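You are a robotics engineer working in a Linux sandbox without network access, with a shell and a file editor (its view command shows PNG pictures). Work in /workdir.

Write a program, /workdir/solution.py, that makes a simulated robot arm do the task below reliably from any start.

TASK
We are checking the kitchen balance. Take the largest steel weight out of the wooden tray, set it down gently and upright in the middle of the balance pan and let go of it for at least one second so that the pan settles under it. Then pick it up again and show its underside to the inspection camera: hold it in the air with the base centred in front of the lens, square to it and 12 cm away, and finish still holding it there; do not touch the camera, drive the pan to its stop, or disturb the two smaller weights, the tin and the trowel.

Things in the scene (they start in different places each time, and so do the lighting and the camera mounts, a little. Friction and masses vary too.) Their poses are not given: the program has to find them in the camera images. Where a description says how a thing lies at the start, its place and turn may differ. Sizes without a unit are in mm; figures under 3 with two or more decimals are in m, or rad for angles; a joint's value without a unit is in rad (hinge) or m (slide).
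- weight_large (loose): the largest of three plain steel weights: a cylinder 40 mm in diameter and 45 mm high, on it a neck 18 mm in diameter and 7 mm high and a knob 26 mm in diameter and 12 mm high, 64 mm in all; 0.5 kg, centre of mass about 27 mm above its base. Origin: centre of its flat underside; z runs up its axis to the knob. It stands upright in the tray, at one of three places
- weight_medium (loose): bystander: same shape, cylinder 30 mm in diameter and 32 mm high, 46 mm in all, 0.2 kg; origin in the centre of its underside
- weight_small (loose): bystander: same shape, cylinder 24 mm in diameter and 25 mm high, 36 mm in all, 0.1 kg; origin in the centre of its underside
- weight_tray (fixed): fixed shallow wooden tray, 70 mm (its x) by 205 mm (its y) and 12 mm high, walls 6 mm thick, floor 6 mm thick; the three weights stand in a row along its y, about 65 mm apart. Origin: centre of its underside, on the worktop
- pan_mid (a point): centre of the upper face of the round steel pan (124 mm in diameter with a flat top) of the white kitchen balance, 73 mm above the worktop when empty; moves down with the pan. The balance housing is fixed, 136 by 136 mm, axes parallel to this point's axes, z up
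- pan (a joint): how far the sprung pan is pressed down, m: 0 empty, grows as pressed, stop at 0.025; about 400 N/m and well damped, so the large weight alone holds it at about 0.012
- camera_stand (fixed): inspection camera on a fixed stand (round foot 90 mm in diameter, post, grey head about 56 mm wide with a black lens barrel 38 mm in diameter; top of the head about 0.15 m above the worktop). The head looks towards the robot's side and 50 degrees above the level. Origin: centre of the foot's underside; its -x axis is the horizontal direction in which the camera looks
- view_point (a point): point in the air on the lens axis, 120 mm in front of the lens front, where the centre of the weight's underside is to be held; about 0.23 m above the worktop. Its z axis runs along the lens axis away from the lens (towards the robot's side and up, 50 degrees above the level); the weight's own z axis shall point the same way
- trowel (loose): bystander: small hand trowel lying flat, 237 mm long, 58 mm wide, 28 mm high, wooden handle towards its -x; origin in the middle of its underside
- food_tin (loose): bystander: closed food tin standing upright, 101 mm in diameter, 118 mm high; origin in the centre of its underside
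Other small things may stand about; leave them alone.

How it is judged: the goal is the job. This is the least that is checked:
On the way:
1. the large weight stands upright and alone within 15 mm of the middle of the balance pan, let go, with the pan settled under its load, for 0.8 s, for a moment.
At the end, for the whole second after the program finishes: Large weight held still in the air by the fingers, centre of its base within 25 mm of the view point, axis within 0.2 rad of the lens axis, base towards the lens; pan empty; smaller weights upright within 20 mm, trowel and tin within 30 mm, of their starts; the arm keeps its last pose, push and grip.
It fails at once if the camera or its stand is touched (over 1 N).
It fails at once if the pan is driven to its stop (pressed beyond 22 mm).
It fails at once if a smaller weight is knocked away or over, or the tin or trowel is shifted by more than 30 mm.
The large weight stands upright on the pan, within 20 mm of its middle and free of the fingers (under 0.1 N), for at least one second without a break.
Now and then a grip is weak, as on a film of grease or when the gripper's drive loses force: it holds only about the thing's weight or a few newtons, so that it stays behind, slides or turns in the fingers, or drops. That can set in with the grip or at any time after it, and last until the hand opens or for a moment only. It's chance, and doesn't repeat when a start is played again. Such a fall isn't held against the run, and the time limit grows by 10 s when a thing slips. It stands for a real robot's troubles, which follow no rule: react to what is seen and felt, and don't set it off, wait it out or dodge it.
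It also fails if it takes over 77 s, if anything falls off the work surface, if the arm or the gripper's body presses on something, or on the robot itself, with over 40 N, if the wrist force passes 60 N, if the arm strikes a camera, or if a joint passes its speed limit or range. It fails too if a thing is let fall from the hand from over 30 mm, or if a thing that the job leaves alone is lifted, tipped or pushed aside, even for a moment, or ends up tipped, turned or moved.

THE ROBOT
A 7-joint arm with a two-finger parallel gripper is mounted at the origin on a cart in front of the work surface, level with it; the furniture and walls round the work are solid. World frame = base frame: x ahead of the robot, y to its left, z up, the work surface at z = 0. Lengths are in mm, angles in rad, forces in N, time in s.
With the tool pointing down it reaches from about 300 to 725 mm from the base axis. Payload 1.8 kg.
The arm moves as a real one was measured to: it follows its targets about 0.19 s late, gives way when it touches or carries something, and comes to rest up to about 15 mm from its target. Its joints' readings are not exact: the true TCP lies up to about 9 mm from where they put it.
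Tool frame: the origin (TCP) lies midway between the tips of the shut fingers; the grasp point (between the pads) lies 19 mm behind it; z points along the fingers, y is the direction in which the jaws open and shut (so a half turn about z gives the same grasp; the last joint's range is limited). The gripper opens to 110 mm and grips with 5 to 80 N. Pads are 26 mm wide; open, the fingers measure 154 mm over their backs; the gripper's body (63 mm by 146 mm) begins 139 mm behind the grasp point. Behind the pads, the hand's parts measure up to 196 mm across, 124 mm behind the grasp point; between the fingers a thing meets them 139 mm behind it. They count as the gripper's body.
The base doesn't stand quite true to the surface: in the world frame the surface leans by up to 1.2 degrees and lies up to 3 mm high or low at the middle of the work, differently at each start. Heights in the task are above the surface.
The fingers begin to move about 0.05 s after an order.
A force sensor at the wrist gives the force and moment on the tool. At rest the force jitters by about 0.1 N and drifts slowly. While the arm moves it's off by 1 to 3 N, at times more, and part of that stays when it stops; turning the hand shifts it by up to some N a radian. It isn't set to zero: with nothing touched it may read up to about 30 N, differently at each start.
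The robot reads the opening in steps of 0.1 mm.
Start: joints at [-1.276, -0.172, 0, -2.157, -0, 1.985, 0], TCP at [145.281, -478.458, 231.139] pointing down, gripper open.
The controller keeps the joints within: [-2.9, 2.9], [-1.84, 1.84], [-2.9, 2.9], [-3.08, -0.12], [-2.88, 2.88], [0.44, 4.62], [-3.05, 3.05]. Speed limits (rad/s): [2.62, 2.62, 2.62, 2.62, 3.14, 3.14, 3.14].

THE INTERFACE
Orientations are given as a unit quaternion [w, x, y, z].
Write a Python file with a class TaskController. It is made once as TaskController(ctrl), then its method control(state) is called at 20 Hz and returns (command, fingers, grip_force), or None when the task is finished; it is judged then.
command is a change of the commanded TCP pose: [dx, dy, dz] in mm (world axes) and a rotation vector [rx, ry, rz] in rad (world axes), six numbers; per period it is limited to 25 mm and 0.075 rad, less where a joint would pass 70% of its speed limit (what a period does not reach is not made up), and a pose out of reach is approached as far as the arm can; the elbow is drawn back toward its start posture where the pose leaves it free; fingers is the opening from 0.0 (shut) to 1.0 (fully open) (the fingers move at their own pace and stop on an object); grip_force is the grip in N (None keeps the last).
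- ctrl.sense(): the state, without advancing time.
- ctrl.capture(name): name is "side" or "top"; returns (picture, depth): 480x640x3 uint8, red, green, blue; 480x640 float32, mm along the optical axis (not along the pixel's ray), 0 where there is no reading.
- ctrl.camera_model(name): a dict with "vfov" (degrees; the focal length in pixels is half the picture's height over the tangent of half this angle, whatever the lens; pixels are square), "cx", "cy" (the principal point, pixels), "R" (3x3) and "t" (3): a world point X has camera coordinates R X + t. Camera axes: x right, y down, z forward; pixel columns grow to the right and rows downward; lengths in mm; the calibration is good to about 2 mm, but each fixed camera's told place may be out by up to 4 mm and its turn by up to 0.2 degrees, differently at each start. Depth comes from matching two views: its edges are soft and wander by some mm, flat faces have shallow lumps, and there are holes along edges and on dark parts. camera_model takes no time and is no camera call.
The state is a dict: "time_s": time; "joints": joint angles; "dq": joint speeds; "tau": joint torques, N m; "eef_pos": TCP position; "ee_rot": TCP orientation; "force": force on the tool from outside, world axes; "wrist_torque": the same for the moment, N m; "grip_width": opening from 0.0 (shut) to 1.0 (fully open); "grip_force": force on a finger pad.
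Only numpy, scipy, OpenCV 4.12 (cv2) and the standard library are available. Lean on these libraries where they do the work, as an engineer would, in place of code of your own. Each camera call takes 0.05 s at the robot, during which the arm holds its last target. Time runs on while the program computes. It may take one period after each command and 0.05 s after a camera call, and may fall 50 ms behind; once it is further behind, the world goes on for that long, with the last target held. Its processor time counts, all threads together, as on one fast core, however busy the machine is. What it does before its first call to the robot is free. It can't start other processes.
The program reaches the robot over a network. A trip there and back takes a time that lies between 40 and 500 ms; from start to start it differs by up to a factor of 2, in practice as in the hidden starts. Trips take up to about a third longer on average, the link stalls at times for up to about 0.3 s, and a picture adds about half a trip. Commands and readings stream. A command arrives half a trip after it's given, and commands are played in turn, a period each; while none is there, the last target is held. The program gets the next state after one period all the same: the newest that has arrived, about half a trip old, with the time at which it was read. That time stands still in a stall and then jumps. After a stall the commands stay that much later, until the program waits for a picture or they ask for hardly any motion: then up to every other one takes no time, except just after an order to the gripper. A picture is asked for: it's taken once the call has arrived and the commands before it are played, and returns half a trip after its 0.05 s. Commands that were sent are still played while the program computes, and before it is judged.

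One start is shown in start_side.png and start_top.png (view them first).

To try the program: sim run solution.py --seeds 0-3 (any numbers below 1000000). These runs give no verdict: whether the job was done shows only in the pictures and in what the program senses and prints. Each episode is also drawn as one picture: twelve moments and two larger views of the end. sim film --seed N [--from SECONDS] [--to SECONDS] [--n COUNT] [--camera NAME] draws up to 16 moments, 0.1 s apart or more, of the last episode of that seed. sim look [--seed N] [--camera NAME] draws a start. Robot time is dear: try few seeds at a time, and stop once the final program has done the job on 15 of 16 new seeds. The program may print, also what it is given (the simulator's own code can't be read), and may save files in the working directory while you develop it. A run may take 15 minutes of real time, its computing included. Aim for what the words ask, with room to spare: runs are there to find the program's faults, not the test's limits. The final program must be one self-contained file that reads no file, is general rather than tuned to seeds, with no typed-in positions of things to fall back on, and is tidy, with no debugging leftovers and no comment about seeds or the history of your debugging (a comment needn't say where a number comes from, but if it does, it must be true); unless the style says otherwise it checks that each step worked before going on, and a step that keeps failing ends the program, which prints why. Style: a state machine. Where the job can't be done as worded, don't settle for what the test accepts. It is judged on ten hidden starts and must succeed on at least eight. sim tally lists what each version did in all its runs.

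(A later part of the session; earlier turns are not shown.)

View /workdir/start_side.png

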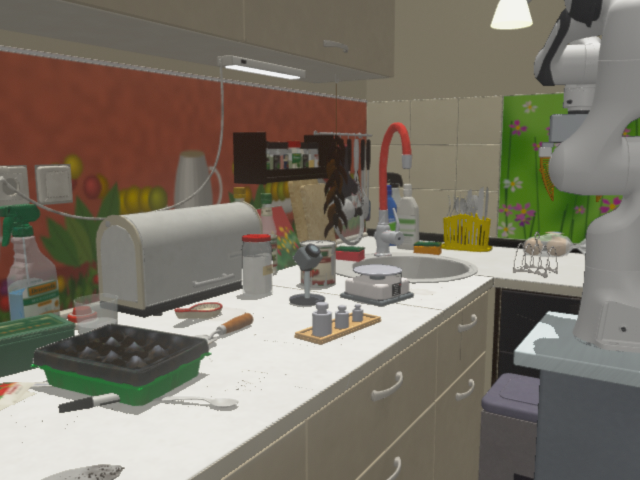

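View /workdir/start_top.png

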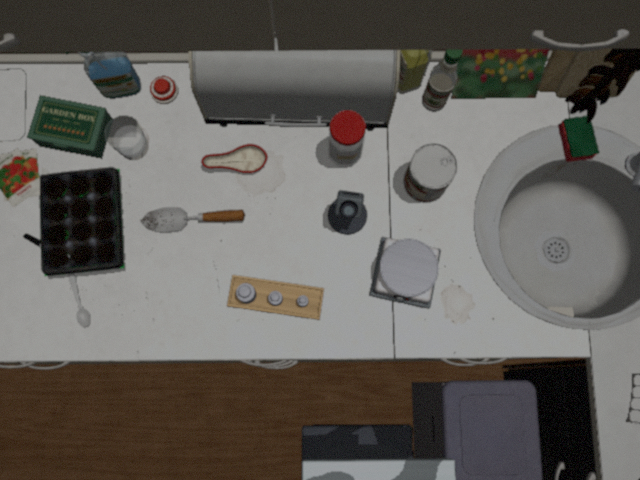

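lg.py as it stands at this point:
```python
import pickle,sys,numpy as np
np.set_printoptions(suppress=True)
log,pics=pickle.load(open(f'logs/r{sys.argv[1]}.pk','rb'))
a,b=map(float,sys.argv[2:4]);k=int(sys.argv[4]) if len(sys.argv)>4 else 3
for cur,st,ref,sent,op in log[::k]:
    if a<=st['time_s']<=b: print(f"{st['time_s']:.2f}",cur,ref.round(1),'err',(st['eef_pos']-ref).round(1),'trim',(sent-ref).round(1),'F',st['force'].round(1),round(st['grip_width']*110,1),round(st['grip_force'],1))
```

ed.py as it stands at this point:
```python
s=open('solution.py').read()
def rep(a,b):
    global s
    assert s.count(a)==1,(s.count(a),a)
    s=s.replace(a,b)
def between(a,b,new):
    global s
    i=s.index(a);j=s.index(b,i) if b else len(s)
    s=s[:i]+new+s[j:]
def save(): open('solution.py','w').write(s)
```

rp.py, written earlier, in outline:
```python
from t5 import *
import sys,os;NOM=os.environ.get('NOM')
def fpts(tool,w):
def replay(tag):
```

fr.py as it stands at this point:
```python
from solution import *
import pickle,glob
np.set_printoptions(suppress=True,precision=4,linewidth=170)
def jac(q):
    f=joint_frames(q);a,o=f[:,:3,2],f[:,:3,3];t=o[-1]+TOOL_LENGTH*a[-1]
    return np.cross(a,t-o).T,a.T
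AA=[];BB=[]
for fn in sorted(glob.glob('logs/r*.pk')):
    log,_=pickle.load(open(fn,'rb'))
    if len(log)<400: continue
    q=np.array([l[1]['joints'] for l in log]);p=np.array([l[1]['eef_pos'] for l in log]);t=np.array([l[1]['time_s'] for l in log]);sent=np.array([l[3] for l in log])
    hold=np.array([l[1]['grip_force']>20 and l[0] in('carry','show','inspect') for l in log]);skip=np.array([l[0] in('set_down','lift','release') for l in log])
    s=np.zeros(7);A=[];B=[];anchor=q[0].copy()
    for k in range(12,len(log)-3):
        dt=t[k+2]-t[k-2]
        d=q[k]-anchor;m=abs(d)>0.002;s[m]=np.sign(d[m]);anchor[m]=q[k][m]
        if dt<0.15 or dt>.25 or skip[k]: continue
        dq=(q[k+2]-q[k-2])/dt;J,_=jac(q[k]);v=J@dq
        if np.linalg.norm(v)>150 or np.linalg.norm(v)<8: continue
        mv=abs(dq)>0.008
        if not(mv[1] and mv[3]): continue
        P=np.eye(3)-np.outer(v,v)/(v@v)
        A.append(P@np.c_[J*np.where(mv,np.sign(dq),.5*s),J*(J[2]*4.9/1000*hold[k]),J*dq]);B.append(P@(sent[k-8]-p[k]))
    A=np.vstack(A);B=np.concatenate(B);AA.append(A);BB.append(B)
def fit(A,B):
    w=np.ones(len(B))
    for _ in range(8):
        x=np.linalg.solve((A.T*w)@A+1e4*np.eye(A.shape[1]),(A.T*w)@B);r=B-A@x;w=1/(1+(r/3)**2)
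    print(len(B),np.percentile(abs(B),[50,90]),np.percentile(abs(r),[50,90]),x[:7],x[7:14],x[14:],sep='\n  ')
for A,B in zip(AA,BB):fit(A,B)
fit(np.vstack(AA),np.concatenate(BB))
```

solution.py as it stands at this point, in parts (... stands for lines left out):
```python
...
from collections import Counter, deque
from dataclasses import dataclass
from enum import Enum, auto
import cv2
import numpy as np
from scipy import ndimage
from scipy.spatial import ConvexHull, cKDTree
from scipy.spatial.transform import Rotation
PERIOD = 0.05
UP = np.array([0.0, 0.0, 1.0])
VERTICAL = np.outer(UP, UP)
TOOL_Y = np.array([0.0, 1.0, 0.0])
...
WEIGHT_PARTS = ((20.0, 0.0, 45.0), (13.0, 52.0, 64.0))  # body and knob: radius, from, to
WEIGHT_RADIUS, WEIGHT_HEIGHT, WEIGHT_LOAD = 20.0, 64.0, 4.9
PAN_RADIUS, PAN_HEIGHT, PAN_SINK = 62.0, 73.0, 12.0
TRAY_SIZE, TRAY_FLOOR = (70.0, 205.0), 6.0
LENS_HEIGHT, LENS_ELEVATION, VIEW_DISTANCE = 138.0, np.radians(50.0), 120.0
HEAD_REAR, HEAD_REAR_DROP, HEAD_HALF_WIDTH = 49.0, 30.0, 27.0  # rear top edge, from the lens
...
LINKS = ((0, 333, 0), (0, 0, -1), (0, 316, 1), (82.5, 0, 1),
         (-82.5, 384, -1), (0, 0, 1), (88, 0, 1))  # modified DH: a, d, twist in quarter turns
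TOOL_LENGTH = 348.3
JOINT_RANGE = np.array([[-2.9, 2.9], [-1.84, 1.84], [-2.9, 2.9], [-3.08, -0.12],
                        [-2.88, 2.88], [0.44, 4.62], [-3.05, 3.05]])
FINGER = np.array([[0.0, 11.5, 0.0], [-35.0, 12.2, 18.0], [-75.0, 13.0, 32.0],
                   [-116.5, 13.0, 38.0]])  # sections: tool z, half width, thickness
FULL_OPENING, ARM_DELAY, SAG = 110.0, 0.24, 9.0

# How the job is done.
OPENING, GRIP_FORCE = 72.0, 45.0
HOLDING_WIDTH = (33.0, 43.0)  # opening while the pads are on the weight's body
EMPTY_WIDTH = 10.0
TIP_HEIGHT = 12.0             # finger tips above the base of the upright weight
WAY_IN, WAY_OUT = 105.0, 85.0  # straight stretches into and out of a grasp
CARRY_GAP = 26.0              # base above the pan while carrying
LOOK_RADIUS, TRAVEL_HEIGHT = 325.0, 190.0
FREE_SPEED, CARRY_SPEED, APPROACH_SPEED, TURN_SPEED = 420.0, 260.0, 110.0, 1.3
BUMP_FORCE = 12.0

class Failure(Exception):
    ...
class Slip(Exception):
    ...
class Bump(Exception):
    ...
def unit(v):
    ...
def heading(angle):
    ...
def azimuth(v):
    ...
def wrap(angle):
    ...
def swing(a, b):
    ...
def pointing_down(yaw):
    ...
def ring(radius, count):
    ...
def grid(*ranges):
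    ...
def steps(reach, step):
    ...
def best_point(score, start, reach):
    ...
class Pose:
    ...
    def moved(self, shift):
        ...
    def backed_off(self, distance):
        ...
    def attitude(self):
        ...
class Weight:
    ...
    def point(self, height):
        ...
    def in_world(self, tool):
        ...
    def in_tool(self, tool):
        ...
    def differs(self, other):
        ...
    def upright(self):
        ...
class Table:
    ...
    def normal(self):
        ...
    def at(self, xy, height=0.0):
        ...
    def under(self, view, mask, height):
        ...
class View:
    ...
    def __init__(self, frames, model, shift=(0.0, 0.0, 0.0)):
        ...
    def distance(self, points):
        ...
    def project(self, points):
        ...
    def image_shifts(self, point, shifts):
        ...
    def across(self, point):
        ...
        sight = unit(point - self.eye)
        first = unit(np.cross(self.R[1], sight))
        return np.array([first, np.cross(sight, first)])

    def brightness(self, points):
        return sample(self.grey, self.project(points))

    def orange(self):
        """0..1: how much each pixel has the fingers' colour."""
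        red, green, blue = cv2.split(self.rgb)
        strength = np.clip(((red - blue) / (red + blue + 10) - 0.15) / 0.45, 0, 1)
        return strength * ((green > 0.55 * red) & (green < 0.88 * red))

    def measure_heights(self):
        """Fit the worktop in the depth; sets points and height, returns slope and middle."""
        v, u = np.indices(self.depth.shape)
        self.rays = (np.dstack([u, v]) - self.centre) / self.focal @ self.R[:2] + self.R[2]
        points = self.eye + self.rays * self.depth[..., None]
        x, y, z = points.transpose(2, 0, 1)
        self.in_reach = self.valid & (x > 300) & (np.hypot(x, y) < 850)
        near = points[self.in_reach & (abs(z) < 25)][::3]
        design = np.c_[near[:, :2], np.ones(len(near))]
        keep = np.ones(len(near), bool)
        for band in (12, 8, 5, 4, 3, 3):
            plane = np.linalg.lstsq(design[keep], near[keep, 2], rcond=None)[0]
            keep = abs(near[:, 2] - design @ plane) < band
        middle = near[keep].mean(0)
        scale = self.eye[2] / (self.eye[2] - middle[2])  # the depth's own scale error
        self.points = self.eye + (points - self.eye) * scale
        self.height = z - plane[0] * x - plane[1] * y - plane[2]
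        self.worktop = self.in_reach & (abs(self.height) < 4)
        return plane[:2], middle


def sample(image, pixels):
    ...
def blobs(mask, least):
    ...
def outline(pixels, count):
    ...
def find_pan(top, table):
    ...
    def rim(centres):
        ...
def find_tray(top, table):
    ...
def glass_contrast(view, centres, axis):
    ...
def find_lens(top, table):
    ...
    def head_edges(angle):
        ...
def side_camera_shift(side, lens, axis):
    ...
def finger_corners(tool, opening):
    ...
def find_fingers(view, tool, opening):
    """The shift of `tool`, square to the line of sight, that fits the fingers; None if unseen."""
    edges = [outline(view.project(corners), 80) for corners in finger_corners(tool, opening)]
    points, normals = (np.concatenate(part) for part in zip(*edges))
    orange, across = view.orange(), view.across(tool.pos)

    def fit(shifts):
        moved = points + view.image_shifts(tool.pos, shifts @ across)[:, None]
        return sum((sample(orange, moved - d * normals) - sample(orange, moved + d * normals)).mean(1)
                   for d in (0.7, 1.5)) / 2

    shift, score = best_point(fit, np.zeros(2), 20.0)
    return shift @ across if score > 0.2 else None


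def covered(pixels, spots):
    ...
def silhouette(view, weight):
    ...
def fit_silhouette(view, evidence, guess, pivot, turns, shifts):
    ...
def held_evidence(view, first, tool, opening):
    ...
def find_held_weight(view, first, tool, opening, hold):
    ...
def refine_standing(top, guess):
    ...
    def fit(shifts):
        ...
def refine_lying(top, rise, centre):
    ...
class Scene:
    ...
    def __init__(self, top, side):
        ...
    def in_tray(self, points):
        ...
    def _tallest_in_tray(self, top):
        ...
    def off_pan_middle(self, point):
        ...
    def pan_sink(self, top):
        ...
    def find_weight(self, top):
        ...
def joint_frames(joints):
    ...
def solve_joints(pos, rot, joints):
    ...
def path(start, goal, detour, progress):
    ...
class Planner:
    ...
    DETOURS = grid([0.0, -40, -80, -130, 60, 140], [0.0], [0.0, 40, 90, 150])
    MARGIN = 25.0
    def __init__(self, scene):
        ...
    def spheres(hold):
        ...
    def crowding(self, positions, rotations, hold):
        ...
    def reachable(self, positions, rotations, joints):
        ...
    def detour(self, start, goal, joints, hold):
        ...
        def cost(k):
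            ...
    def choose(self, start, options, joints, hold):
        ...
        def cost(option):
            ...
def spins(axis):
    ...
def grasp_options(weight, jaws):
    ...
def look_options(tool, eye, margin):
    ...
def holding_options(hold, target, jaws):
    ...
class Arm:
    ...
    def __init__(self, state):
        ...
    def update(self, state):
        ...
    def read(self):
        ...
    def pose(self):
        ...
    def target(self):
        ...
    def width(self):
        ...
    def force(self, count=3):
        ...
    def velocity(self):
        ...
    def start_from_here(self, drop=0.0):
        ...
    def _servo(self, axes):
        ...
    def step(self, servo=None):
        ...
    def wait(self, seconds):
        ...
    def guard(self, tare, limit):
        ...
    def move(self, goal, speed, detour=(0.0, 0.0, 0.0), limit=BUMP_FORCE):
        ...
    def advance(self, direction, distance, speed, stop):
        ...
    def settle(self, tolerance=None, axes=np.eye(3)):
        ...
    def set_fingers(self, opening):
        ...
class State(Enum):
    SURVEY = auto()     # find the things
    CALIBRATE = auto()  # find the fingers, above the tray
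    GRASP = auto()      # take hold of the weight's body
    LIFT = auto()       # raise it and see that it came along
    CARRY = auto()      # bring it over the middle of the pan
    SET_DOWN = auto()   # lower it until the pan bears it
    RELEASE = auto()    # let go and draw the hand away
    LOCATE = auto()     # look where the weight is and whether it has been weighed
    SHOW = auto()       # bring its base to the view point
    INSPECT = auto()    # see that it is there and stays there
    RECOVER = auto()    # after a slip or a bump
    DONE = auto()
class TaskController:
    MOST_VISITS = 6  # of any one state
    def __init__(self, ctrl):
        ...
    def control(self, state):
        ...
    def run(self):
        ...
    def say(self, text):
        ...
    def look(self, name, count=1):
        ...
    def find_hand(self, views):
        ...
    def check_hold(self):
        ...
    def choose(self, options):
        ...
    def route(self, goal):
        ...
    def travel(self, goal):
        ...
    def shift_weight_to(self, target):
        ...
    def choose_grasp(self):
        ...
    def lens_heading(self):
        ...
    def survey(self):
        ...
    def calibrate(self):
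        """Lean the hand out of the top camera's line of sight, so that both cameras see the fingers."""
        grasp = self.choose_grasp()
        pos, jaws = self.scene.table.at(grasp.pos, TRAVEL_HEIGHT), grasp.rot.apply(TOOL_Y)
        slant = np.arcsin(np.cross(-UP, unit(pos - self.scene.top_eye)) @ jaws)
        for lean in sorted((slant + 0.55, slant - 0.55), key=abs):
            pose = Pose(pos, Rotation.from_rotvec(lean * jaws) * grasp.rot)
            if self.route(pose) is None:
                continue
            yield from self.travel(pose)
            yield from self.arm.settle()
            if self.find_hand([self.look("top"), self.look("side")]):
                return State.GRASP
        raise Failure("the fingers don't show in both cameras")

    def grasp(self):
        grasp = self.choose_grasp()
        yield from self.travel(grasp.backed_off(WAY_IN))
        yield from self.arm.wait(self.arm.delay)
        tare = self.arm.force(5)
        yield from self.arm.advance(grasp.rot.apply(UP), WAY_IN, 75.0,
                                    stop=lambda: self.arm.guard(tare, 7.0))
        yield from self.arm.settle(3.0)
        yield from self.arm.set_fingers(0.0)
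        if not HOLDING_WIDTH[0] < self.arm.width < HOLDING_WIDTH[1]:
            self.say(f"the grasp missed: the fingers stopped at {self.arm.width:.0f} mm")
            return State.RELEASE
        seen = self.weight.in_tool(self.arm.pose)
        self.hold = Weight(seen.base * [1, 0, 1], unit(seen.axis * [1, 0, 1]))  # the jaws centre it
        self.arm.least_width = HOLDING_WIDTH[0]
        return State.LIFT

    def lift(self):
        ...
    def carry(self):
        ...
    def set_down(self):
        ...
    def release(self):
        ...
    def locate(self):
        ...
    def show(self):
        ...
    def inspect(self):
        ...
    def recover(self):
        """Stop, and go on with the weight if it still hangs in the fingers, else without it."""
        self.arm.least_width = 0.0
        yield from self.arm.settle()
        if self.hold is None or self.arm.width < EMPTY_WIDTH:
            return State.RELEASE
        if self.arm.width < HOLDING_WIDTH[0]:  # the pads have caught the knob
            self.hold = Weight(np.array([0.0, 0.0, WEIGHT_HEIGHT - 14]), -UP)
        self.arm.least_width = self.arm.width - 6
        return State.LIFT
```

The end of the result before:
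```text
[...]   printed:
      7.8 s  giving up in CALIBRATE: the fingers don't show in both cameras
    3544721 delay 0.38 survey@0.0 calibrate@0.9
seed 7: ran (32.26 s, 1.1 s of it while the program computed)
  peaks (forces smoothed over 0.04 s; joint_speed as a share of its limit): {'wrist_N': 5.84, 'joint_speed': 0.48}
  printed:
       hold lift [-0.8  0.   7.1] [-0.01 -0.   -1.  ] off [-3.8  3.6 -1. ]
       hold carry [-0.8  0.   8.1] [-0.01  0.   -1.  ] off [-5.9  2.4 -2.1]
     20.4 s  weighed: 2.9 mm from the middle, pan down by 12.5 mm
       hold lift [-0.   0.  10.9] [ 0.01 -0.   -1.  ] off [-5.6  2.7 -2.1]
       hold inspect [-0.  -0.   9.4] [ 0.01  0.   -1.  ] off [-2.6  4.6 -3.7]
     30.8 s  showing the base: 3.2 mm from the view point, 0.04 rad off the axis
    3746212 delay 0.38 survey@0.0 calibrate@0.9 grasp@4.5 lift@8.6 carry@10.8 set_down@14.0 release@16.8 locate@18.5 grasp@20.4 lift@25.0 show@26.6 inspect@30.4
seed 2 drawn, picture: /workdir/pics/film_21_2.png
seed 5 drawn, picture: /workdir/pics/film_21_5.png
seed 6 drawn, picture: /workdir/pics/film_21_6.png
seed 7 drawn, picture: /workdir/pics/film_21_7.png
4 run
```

```bash
cd /workdir; python3 rp.py 3544721 2673900; python3 lg.py 3061160 6 19 4;python3 lg.py 3061160 24 29 4
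```

View /workdir/m.png

```text
    0.69 0.7 [-3. -0. 15.] [ 0.11 -0.   -0.99] 2673900 lift side [ 0.3 -0.  14.8] [ 0.01 -0.   -1.  ] [-2.4 -0.4 -2.8]
    0.79 0.79 [-6.  0. 15.] [ 0.01  0.   -1.  ] 2673900 carry side [ 0.3 -0.  13.3] [ 0.01  0.   -1.  ] [-3.8 -2.3  0.3]
    0.48 0.5 [ 3. -0. 11.] [-0.01 -0.   -1.  ] 2673900 lift side [-0.3 -0.  10.8] [-0.01 -0.   -1.  ] [ 0.  -0.1  0.4]
    0.85 0.86 [-0.  0.  7.] [-0.01  0.   -1.  ] 2673900 inspect side [-0.3  0.   7.3] [-0.01  0.   -1.  ] [ 1.6  1.6 -4.7]
6.08 grasp [553.  399.3 128.9] err [24.4  5.4 13.8] trim [0. 0. 0.] F [ -2.4  -5.1 -17.1] 72.0 0.0
6.29 grasp [553.  399.4 126. ] err [ 5.9 -0.4 -0.7] trim [-0.1  0.4  0. ] F [ -1.7  -3.4 -16.9] 72.0 0.0
6.49 grasp [553.1 399.5 115.6] err [ 4.3 -0.9 13.8] trim [-0.8  0.6  0. ] F [ -1.5  -3.3 -15.6] 72.0 0.0
6.69 grasp [553.2 399.7 106.3] err [ 4.8 -1.6 21.3] trim [-2.5  1.  -0. ] F [ -1.2  -3.4 -16. ] 72.0 0.0
6.88 grasp [553.2 399.8  95.8] err [ 2.8 -2.8 22.2] trim [-3.8  1.6 -0. ] F [ -0.9  -3.4 -15.7] 72.0 0.0
7.08 grasp [553.3 400.   82.1] err [-0.1 -3.3 26.8] trim [-4.1  2.6  0. ] F [ -1.5  -3.2 -15.8] 72.0 0.0
7.29 grasp [553.4 400.2  69. ] err [-2.1 -3.5 30.4] trim [-3.7  3.6  0. ] F [ -1.6  -3.6 -15.5] 72.0 0.0
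7.49 grasp [553.5 400.4  57. ] err [-2.9 -3.2 29.3] trim [-2.9  4.5  0. ] F [ -1.3  -3.3 -15.8] 72.0 0.0
7.69 grasp [553.6 400.6  44.4] err [-2.7 -2.6 28.3] trim [-2.   5.3  0.1] F [ -1.5  -3.4 -16.2] 72.0 0.0
7.89 grasp [553.7 400.8  30.8] err [-1.8 -1.7 29.9] trim [-1.4  5.9  0.1] F [ -1.5  -3.8 -15.9] 72.0 0.0
8.08 grasp [553.8 400.9  23.9] err [-1.  -0.8 24.8] trim [-1.   6.1  0.1] F [ -1.6  -2.9 -15.5] 72.0 0.0
8.29 grasp [553.8 400.9  23.9] err [-0.5 -0.2 11.5] trim [-1.   6.1  0.1] F [ -1.5  -3.  -16.4] 72.0 0.0
8.49 grasp [553.8 400.9  23.9] err [-0.7 -0.2  5.5] trim [-0.9  6.1 -0.4] F [ -0.9  -3.5 -16.4] 72.0 0.0
8.69 grasp [553.8 400.9  23.9] err [-0.5 -0.   5.3] trim [-0.7  6.2 -2.2] F [ -1.4  -3.5 -16.1] 72.0 0.0
8.89 grasp [553.8 400.9  23.9] err [-0.4 -0.   5.1] trim [-0.5  6.2 -3.9] F [ -1.2  -3.3 -15.9] 72.0 0.0
9.08 grasp [553.8 400.9  23.9] err [-0.2 -0.1  4.9] trim [-0.5  6.2 -5.6] F [ -1.1  -3.2 -16. ] 72.0 0.0
9.28 grasp [553.8 400.9  23.9] err [ 0.  -0.   3.8] trim [-0.4  6.2 -7. ] F [ -1.1  -3.6 -16.1] 72.0 0.0
9.49 grasp [553.8 400.9  23.9] err [0.1 0.  1.9] trim [-0.4  6.2 -7.3] F [ -1.4  -3.4 -16. ] 72.0 0.0
9.62 grasp [553.8 400.9  23.9] err [0.1 0.  0.9] trim [-0.4  6.2 -7.3] F [ -1.4  -3.3 -16. ] 72.0 0.0
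9.88 grasp [553.8 400.9  23.9] err [0.1 0.1 0.2] trim [-0.4  6.2 -7.3] F [ -1.3  -3.2 -16. ] 71.4 0.0
10.08 grasp [553.8 400.9  23.9] err [-0.   0.5  0.1] trim [-0.4  6.2 -7.3] F [ -1.3  -3.4 -15.3] 37.1 44.9
10.29 lift [553.8 401.4  15.6] err [-0.  -0.   8.4] trim [-0.4  5.6  1.7] F [ -2.   -3.6 -13.7] 37.1 45.0
10.49 lift [553.8 401.4  25.7] err [-0.  -0.  -1.7] trim [-0.3  4.7  2.8] F [ -2.3  -3.9 -12.7] 37.1 45.0
10.69 lift [553.8 401.4  45.3] err [ -0.    0.  -21.3] trim [-0.2  3.4  4.6] F [ -1.6  -3.4 -14.3] 37.1 45.0
10.89 lift [553.8 401.4  65.5] err [  0.3  -0.  -41.1] trim [-0.2  2.4  5.9] F [ -1.4  -3.4 -21.2] 37.1 44.9
11.09 lift [553.8 401.4  85.7] err [  3.4   0.  -52.5] trim [-0.1  1.7  6.8] F [ -1.6  -3.1 -21.7] 37.1 44.9
11.28 lift [553.8 401.4 104.3] err [  4.9  -0.7 -48.9] trim [-0.1  1.2  7.4] F [ -1.9  -2.8 -20.7] 37.1 44.9
11.50 lift [553.8 401.4 110.9] err [  5.   -1.3 -28.7] trim [-0.1  1.1  7.6] F [ -1.6  -3.2 -21. ] 37.1 44.9
11.69 lift [553.8 401.4 111. ] err [  4.9  -1.7 -10.1] trim [-0.1  1.1  7.6] F [ -1.4  -3.4 -20.6] 37.1 44.9
11.88 lift [553.8 401.4 111. ] err [ 5.4 -1.4 -1. ] trim [-0.1  1.1  7.6] F [ -1.2  -3.4 -20.3] 37.1 44.9
12.60 carry [553.7 401.2 111. ] err [ 5.2 -1.6 -0.8] trim [-0.1  1.1  7.6] F [ -1.3  -3.4 -21.2] 37.1 44.9
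12.79 carry [550.9 386.2 110.9] err [ 8.  13.3 -0.8] trim [-0.1  0.8  7.9] F [ -1.3  -3.3 -21.1] 37.1 44.9
13.00 carry [543.5 344.1 110.9] err [16.3 53.9 -0.7] trim [-0.   0.4  8.5] F [ -1.1  -2.3 -20.9] 37.1 44.9
13.20 carry [537.3 298.2 110.7] err [19.7 78.3 -2.1] trim [-0.   0.2  8.8] F [ -1.1  -1.7 -21.5] 37.1 44.9
13.40 carry [534.2 252.3 110.6] err [19.7 77.7 -1.2] trim [-0.   0.1  8.9] F [ -0.8  -2.9 -21.2] 37.1 44.9
13.59 carry [535.3 206.4 110.5] err [14.3 74.   0.9] trim [-0.  0.  9.] F [ -2.2  -4.4 -21.5] 37.1 44.9
13.80 carry [540.8 160.5 110.4] err [ 3.1 71.5  1.7] trim [-0.  0.  9.] F [ -1.9  -3.7 -20.8] 37.1 44.9
14.00 carry [550.8 114.6 110.3] err [-7.9 70.8  1.7] trim [-0.  0.  9.] F [ -2.3  -3.8 -20.8] 37.1 44.9
14.20 carry [564.7  68.7 110.2] err [-17.3  69.2   2. ] trim [-0.  0.  9.] F [ -2.   -3.7 -20.7] 37.1 44.9
14.41 carry [581.5  22.8 110.1] err [-24.8  66.2   2.6] trim [-0.  0.  9.] F [ -1.1  -3.9 -21.5] 37.1 44.9
14.59 carry [596.5 -14.7 110. ] err [-31.7  62.5   3.7] trim [-0.  0.  9.] F [ -2.   -2.8 -20.3] 37.1 44.9
14.80 carry [599.8 -23.1 110. ] err [-25.6  26.3   6. ] trim [-0.  0.  9.] F [ -2.3  -4.1 -20.7] 37.1 44.9
15.01 carry [599.8 -23.1 110. ] err [-13.3  -5.4   6.4] trim [-0.  0.  9.] F [ -1.5  -5.4 -20.4] 37.1 44.9
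15.20 carry [599.8 -23.1 110. ] err [-9.6 -9.2  4.4] trim [-0.  0.  9.] F [ -1.4  -3.6 -21.1] 37.1 44.9
15.40 carry [599.8 -23.1 110. ] err [-9.1 -3.7  3.6] trim [-0.  0.  9.] F [ -1.5  -3.2 -20.6] 37.1 44.9
15.85 set_down [599.8 -23.1 109.2] err [-8.8 -3.4  4.5] trim [1.5 0.6 9. ] F [ -1.9  -3.5 -20.7] 37.1 44.9
16.04 set_down [599.8 -23.1 107.5] err [-8.7 -3.2  6.1] trim [4.4 1.7 9. ] F [ -1.9  -3.6 -20.8] 37.1 44.9
16.26 set_down [599.8 -23.1 105.8] err [-7.3 -1.8  7.5] trim [7.1 2.5 9. ] F [ -1.7  -3.6 -21.1] 37.1 44.9
16.46 set_down [599.8 -23.1 103.2] err [-4.9 -0.6  8.4] trim [9.1 2.9 9. ] F [ -1.8  -3.4 -21.1] 37.1 44.9
16.65 set_down [599.8 -23.1  98.4] err [-2.6  0.1 11.2] trim [10.2  2.9  9. ] F [ -1.6  -3.5 -20.8] 37.1 44.9
16.79 set_down [599.8 -23.1  94.2] err [-1.8  0.3 13.5] trim [10.7  2.8  9. ] F [ -1.6  -3.8 -20.9] 37.1 44.9
17.05 set_down [599.8 -23.1  90. ] err [-1.4  0.4 11.9] trim [11.1  2.7  9. ] F [ -1.6  -3.5 -21. ] 37.1 44.9
17.19 set_down [599.8 -23.1  85.9] err [-1.2  0.4 13.4] trim [11.4  2.6  9. ] F [ -1.8  -3.6 -21.1] 37.1 44.9
17.45 set_down [599.8 -23.1  80.3] err [-0.1  0.6 15.7] trim [11.6  2.4  9. ] F [ -1.6  -3.4 -21.1] 37.1 44.9
17.65 set_down [599.8 -23.1  74.7] err [ 0.8  0.6 16.7] trim [11.4  2.2  9. ] F [ -1.5  -3.7 -20.7] 37.1 44.9
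17.85 set_down [599.8 -23.1  69.1] err [ 1.8  0.5 17.3] trim [11.  2.  9.] F [ -1.7  -3.5 -20.6] 37.1 44.9
18.04 set_down [599.8 -23.1  64. ] err [ 2.8  0.5 18.5] trim [10.2  1.9  9. ] F [ -2.2  -3.8 -19. ] 37.1 44.9
18.26 set_down [599.8 -23.1  61.3] err [ 4.   0.4 18.5] trim [9.3 1.7 9. ] F [ -1.9  -3.2 -17.6] 37.1 44.9
18.45 set_down [599.8 -23.1  61.3] err [ 4.8  0.4 15.8] trim [9.3 1.7 9. ] F [ -2.3  -3.2 -16.9] 37.1 44.9
18.65 release [599.8 -23.1  61.3] err [ 4.9  0.4 14. ] trim [9.3 1.7 9. ] F [ -2.3  -3.3 -16.7] 37.1 44.9
18.83 release [599.8 -23.1  61.3] err [ 4.9  0.4 13.9] trim [9.3 1.7 9. ] F [ -2.3  -3.6 -16.5] 37.1 44.9
18.97 release [599.8 -23.1  61.3] err [ 5.4  0.5 14. ] trim [9.3 1.7 9. ] F [ -1.6  -3.1 -16. ] 44.5 0.0
24.12 grasp [590.1 -21.6 178.9] err [-59.8  -3.2   9.7] trim [ 0.  0. -0.] F [  0.   -2.8 -15.7] 72.0 0.0
24.32 grasp [601.  -21.  178.4] err [-35.4  -2.1   8.1] trim [ 0.  0. -0.] F [ -0.5  -4.3 -16.2] 72.0 0.0
24.52 grasp [601.2 -21.  178.4] err [-8.2  0.9  4.5] trim [ 0.  0. -0.] F [ -0.1  -3.7 -15.8] 72.0 0.0
24.71 grasp [601.2 -21.  178.4] err [1.8 1.8 1.7] trim [ 0.  0. -0.] F [ -0.6  -3.9 -16.2] 72.0 0.0
24.92 grasp [601.3 -20.9 168.6] err [ 3.   1.  11.8] trim [-0.8 -0.3 -0. ] F [ -0.5  -3.6 -16.1] 72.0 0.0
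25.06 grasp [601.4 -20.7 158.8] err [ 3.1  0.5 21.9] trim [-1.6 -0.6 -0. ] F [ -0.6  -3.6 -15.9] 72.0 0.0
25.31 grasp [601.4 -20.5 147.7] err [ 1.3  0.  26.7] trim [-2.1 -0.7 -0. ] F [ -0.4  -3.4 -16.5] 72.0 0.0
25.52 grasp [601.6 -20.3 132.7] err [-2.1 -0.4 32.5] trim [-1.8 -0.8 -0. ] F [ -0.5  -3.6 -15.5] 72.0 0.0
25.72 grasp [601.7 -20.1 117.7] err [-2.8 -0.7 38.4] trim [-1.  -0.8 -0. ] F [ -0.5  -3.8 -15.2] 72.0 0.0
25.92 grasp [601.8 -19.9 103. ] err [-2.9 -0.7 37.7] trim [-0.2 -0.7 -0. ] F [  0.1  -3.9 -16.3] 72.0 0.0
26.12 grasp [601.9 -19.6  88. ] err [-2.4 -0.6 36.1] trim [ 0.6 -0.7 -0. ] F [ -0.9  -3.8 -15.9] 72.0 0.0
26.32 grasp [602.  -19.5  76.3] err [-1.5 -0.5 33.8] trim [ 1.2 -0.7 -0. ] F [ -0.8  -3.6 -16.1] 72.0 0.0
26.37 grasp [602.  -19.4  74.3] err [-1.3 -0.5 32.1] trim [ 1.3 -0.7 -0. ] F [ -0.6  -3.5 -16.4] 72.0 0.0
26.72 grasp [602.  -19.4  73.4] err [-0.4 -0.1 10.2] trim [ 1.3 -0.7 -0. ] F [ -0.5  -3.6 -16.4] 72.0 0.0
26.91 grasp [602.  -19.4  73.4] err [-0.2 -0.3  6.6] trim [ 1.3 -0.7 -0.6] F [ -0.6  -3.6 -15.8] 72.0 0.0
27.11 grasp [602.  -19.4  73.4] err [ 0.  -0.5  6.6] trim [ 1.3 -0.5 -2.8] F [ -0.6  -3.7 -15.9] 72.0 0.0
27.32 grasp [602.  -19.4  73.4] err [ 0.1 -0.8  6.6] trim [ 1.3 -0.3 -5. ] F [ -0.5  -3.6 -15.8] 72.0 0.0
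27.52 grasp [602.  -19.4  73.4] err [ 0.3 -0.9  5.9] trim [ 1.2  0.  -7.1] F [ -0.5  -3.6 -15.8] 72.0 0.0
27.72 grasp [602.  -19.4  73.4] err [ 0.3 -0.9  3.6] trim [ 1.1  0.3 -8.6] F [ -0.4  -3.3 -15.6] 72.0 0.0
27.91 grasp [602.  -19.4  73.4] err [ 0.2 -0.8  1.2] trim [ 1.1  0.4 -8.8] F [ -0.6  -3.5 -15.5] 72.0 0.0
28.12 grasp [602.  -19.4  73.4] err [ 0.1 -0.7 -0.7] trim [ 1.1  0.4 -8.8] F [ -0.5  -3.5 -16. ] 72.0 0.0
28.31 grasp [602.  -19.4  73.4] err [ 0.  -0.7 -1.4] trim [ 1.1  0.4 -8.8] F [ -0.6  -3.5 -15.8] 72.0 0.0
28.52 grasp [602.  -19.4  73.4] err [ 0.  -0.9 -1.4] trim [ 1.1  0.4 -8.8] F [ -0.3  -3.6 -15.9] 58.2 0.0
28.72 grasp [602.  -19.4  73.4] err [ 0.  -0.9 -1.5] trim [ 1.1  0.4 -8.8] F [ -0.2  -3.6 -15.8] 37.2 44.9
28.92 lift [602.1 -20.3  64.5] err [-0.  -0.   7.4] trim [1.  1.3 1.8] F [ -0.4  -3.5 -15.6] 37.2 44.9
```

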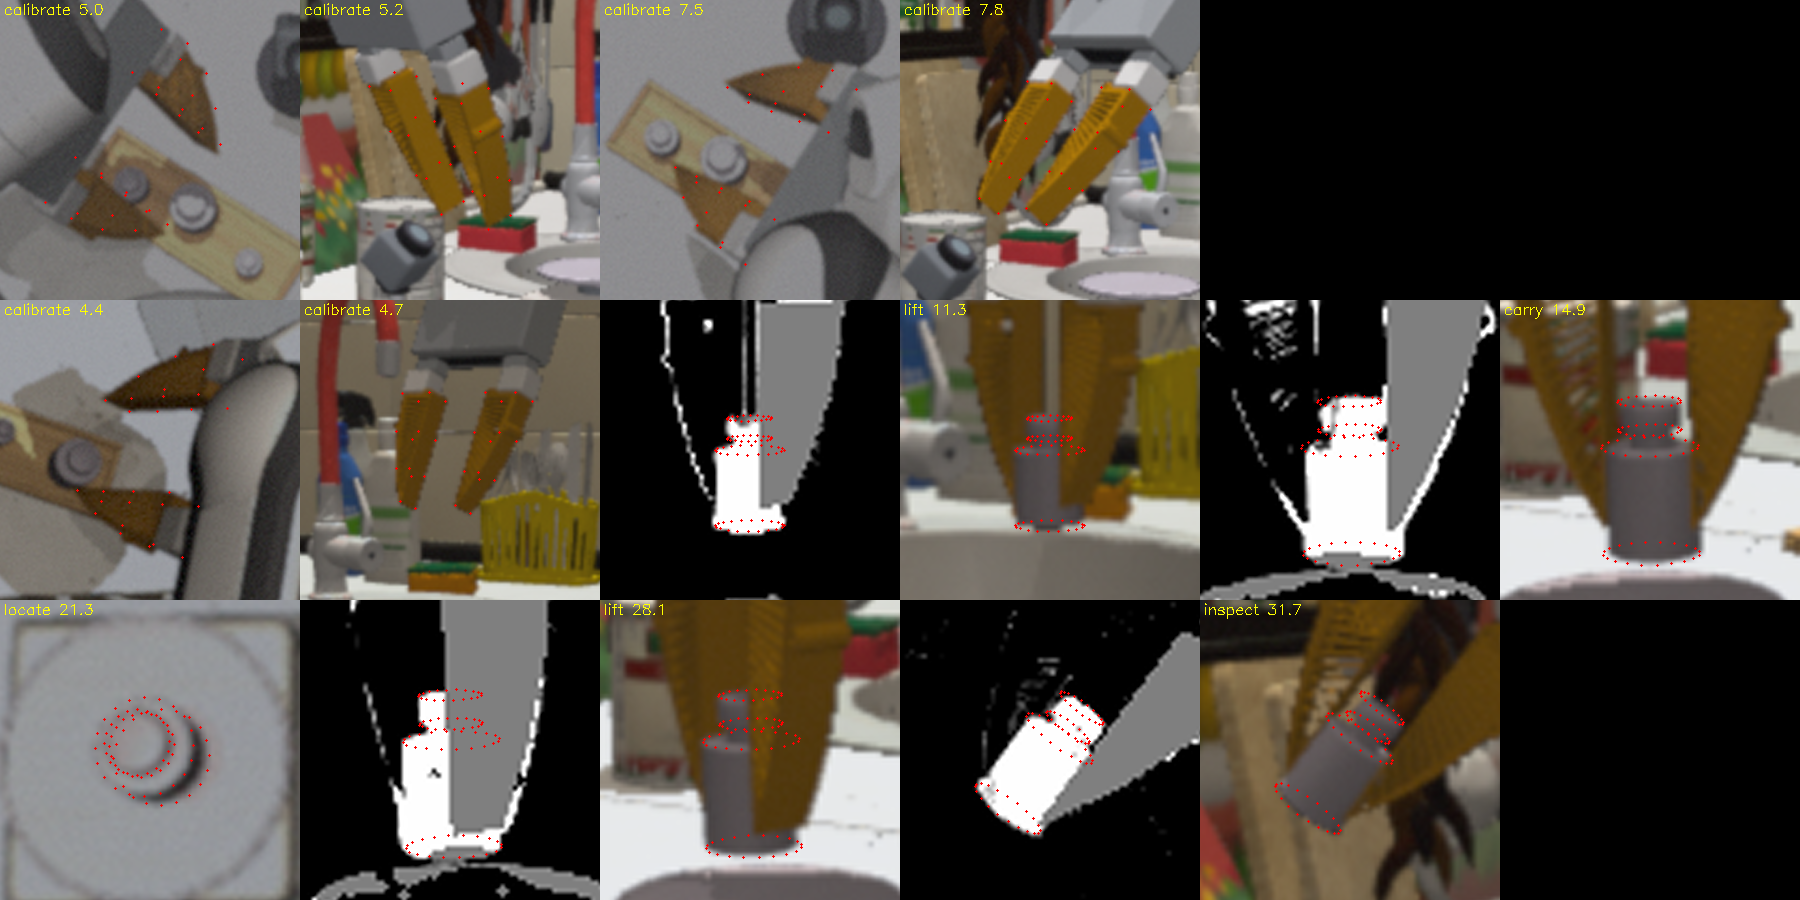

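```bash
cd /workdir; python3 - <<'E'
from ed import *
rep('''        red, green, blue = cv2.split(self.rgb)
        strength = np.clip(((red - blue) / (red + blue + 10) - 0.15) / 0.45, 0, 1)
        return strength * ((green > 0.55 * red) & (green < 0.88 * red))''','''        black = np.percentile(self.rgb[::4, ::4], 0.5)
        red, green, blue = cv2.split(np.maximum(self.rgb - black, 0))
        strength = np.clip(((red - blue) / (red + blue + 10) - 0.2) / 0.5, 0, 1)
        return strength * ((green > 0.45 * red) & (green < 0.88 * red))''')
rep("if score > 0.2 else None","if score > 0.12 else None")
rep('''        yield from self.arm.wait(self.arm.delay)
        tare''','''        yield from self.arm.settle()
        self.find_hand([self.look("side")])
        yield from self.arm.move(grasp.backed_off(WAY_IN), APPROACH_SPEED)
        tare''')
rep("TIP_HEIGHT = 12.0 ","TIP_HEIGHT = 13.0 ")
save()
E
cat > t8.py <<'E'
from rp import *
import glob
_bp=S.best_point
def bp(*a):
    r=_bp(*a);bp.s=r[1];return r
S.best_point=bp
O=[]
for fn in sorted(glob.glob('logs/r*.pk')):
    tag=fn[6:-3]
    if tag in('9464781','1861779'):continue
    log,pics,sc=replay(tag);o=[]
    for p in pics[3:5]:
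        v=mk(p,sc);tool=Arm(p[4]).read();sh=find_fingers(v,tool,p[4]['grip_width']*110);o+=[(v,sh,bp.s)]
        if p[1]=='top':
            X=tool.pos-tool.rot.apply(UP)*60;O.append(crop(v,X,45,fpts(tool.moved(sh),p[4]['grip_width']*110)));v2=mk(p,sc);v2.rgb=np.dstack([v.orange()*255]*3);O.append(crop(v2,X,45,X[None]))
    n=unit(np.cross(tool.pos-o[0][0].eye,tool.pos-o[1][0].eye))
    out=''
    for p in pics:
        if p[0]=='locate':
            v=mk(p,sc);v.measure_heights();W=sc.find_weight(v)
            if W is None: out='none';continue
            e=W.base-sc.pan;r=heading(azimuth(sc.pan));out=f"r={np.hypot(*sc.pan[:2]):.0f} radial {e@r:.1f} tang {e@np.cross(UP,r):.1f}"
    print(tag,[round(a[2],2) for a in o],'common',round(o[0][1]@n,1),round(o[1][1]@n,1),out)
O+=[O[0]*0]*(-len(O)%6);cv2.imwrite('m.png',np.vstack([np.hstack(O[i:i+6]) for i in range(0,len(O),6)]))
E
python3 t8.py
```

View /workdir/m.png

```text
201082 [np.float32(0.33), np.float32(0.4)] common 6.3 10.2 r=514 radial -2.3 tang 3.6
2673900 [np.float32(0.29), np.float32(0.81)] common 0.9 -0.1 r=567 radial -2.1 tang -3.2
2735556 [np.float32(0.28), np.float32(0.54)] common 2.6 4.7 r=479 radial -2.5 tang 3.2
3061160 [np.float32(0.35), np.float32(0.62)] common -0.5 4.2 r=596 radial 5.2 tang 6.5
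Traceback (most recent call last):
  File "/workdir/t8.py", line 15, in <module>
    X=tool.pos-tool.rot.apply(UP)*60;O.append(crop(v,X,45,fpts(tool.moved(sh),p[4]['grip_width']*110)));v2=mk(p,sc);v2.rgb=np.dstack([v.orange()*255]*3);O.append(crop(v2,X,45,X[None]))
                                                               ~~~~~~~~~~^^^^
  File "/workdir/solution.py", line 119, in moved
    return Pose(self.pos + shift, self.rot)
                ~~~~~~~~~^~~~~~~
TypeError: unsupported operand type(s) for +: 'float' and 'NoneType'
```

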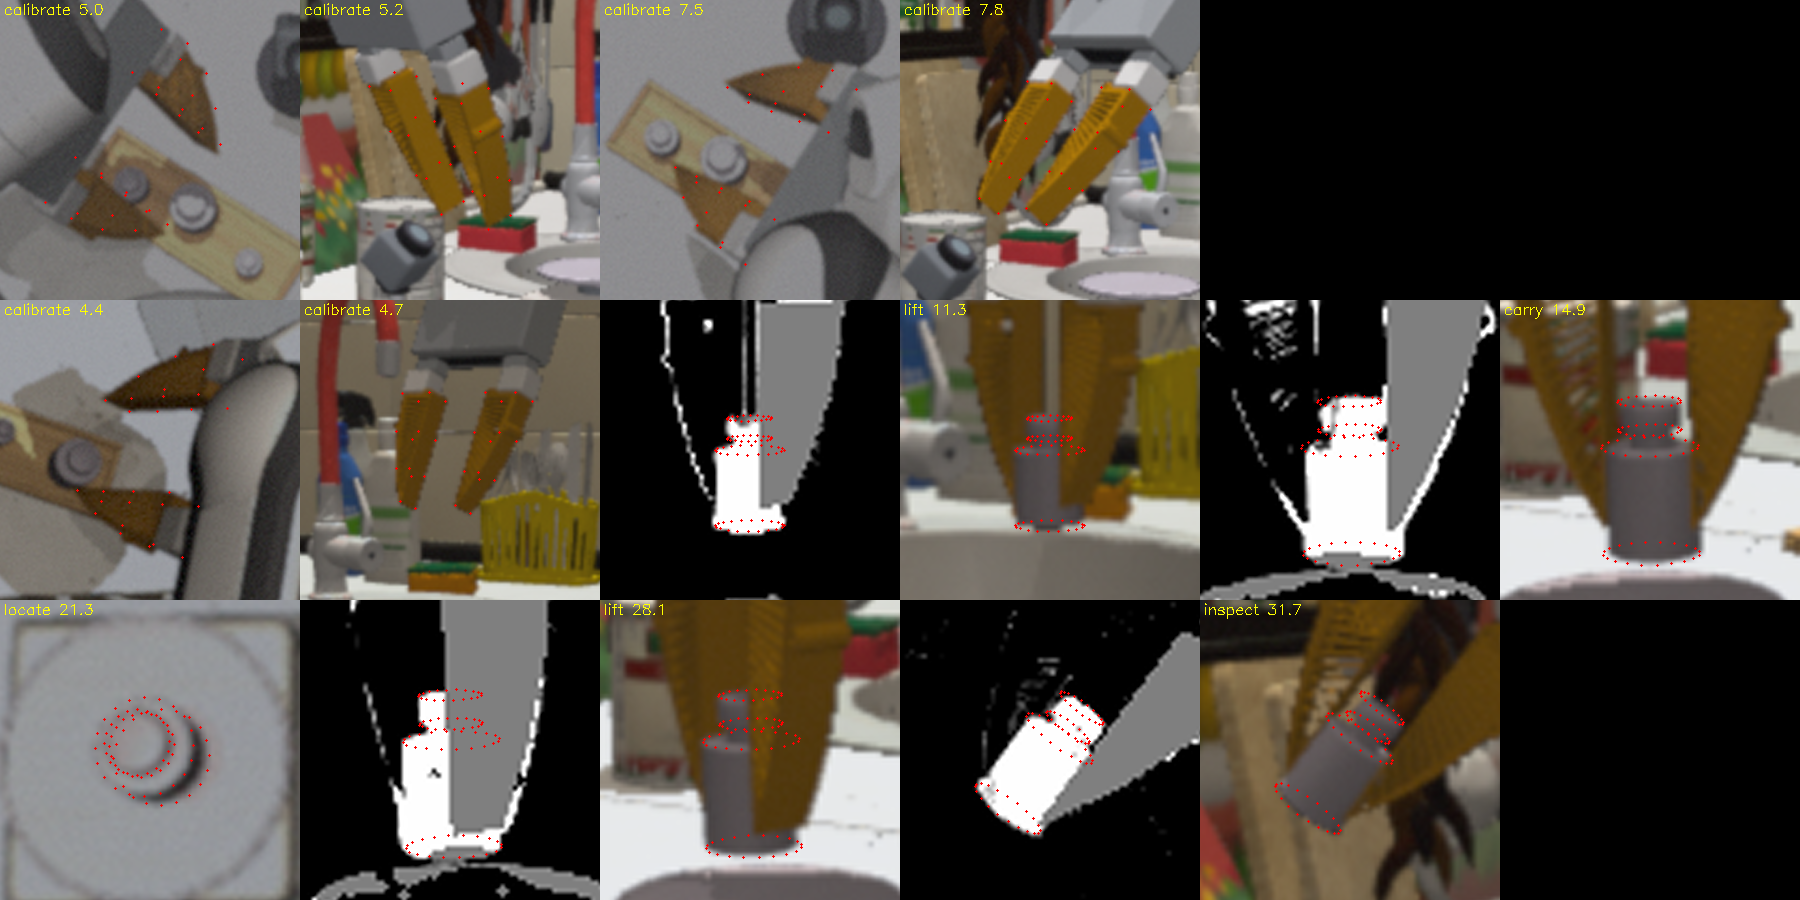

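```bash
cd /workdir; cat > t9.py <<'E'
from rp import *
for tag in('3544721','201082','2673900'):
    log,pics,sc=replay(tag);p=pics[3];v=mk(p,sc);tool=Arm(p[4]).read()
    print(np.percentile(v.rgb[::4,::4],[.1,.5,2,50,90]))
    for s in(-1,1):
        u,w=v.project(tool.pos+tool.rot.apply([0,s*48,-55])).astype(int);r=v.rgb[w-2:w+3,u-2:u+3].reshape(-1,3);print(r.mean(0),r.std(0))
    u,w=v.project(sc.tray+sc.tray_along*30).astype(int);print('tray',v.rgb[w-2:w+3,u-2:u+3].reshape(-1,3).mean(0))
E
python3 t9.py
```

```text
[  0.   4.  16. 107. 143.]
[80.12 61.4  38.12] [2.0262284 2.2271059 3.0895953]
[90.92 70.36 44.6 ] [4.603651  3.856216  2.9933262]
tray [106.48  87.32  68.52]
[  0.   0.   8. 114. 157.]
[76.92 55.24 22.44] [2.9246533 3.4673328 5.5647464]
[91.6  65.84 24.84] [5.782733  4.182631  4.2771955]
tray [87.6  75.04 63.76]
[  0.   0.  11. 108. 160.]
[72.96 49.88 17.76] [2.47354   2.9707913 6.439131 ]
[67.72 46.24 15.56] [2.5693579 2.9158876 5.492394 ]
tray [108.    86.    59.24]
```

```bash
cd /workdir; python3 - <<'E'
from ed import *
between('    def orange(self)','    def measure_heights','''    def orange(self, on_fingers):
        """0..1: how much each pixel has the colour of the fingers, sampled at `on_fingers`."""
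        red, green, blue = cv2.split(self.rgb)
        warmth = (red - blue) / (red + blue + 10) * ((green > 0.5 * red) & (green < 0.9 * red))
        typical = np.percentile(sample(warmth, self.project(on_fingers)), 65)
        return np.clip((warmth / max(typical, 0.2) - 0.3) / 0.6, 0, 1)

''')
rep('''    orange, across = view.orange(), view.across(tool.pos)
''','''    inside = grid([0.0], np.outer([-1, 1], opening / 2 + np.arange(4, 20, 2)).ravel(),
                  np.arange(-80.0, -30, 5))
    orange, across = view.orange(tool.pos + tool.rot.apply(inside)), view.across(tool.pos)
''')
save()
E
sed -i 's/v.orange()/v.orange(tool.pos+tool.rot.apply(grid([0.],[-48,-44,44,48],[-70,-60,-50])))/; s/round(a\[2\],2)/round(float(a[2]),2)/; s/,45,/,36,/g' t8.py; python3 t8.py
```

View /workdir/m.png

```text
201082 [0.45, 0.39] common 6.8 10.2 r=514 radial -2.3 tang 3.6
2673900 [0.38, 0.8] common 0.7 -0.1 r=567 radial -2.1 tang -3.2
2735556 [0.37, 0.54] common 2.8 4.7 r=479 radial -2.5 tang 3.2
3061160 [0.42, 0.6] common -0.3 4.1 r=596 radial 5.2 tang 6.5
3544721 [0.4, 0.67] common 4.3 4.6 
3746212 [0.37, 0.58] common -2.5 -2.3 r=650 radial -2.5 tang -1.5
7073277 [0.42, 0.61] common -0.2 4.1 r=596 radial -3.3 tang 3.2
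7615645 [0.44, 0.6] common 5.5 7.0 r=652 radial -5.2 tang -1.0
```

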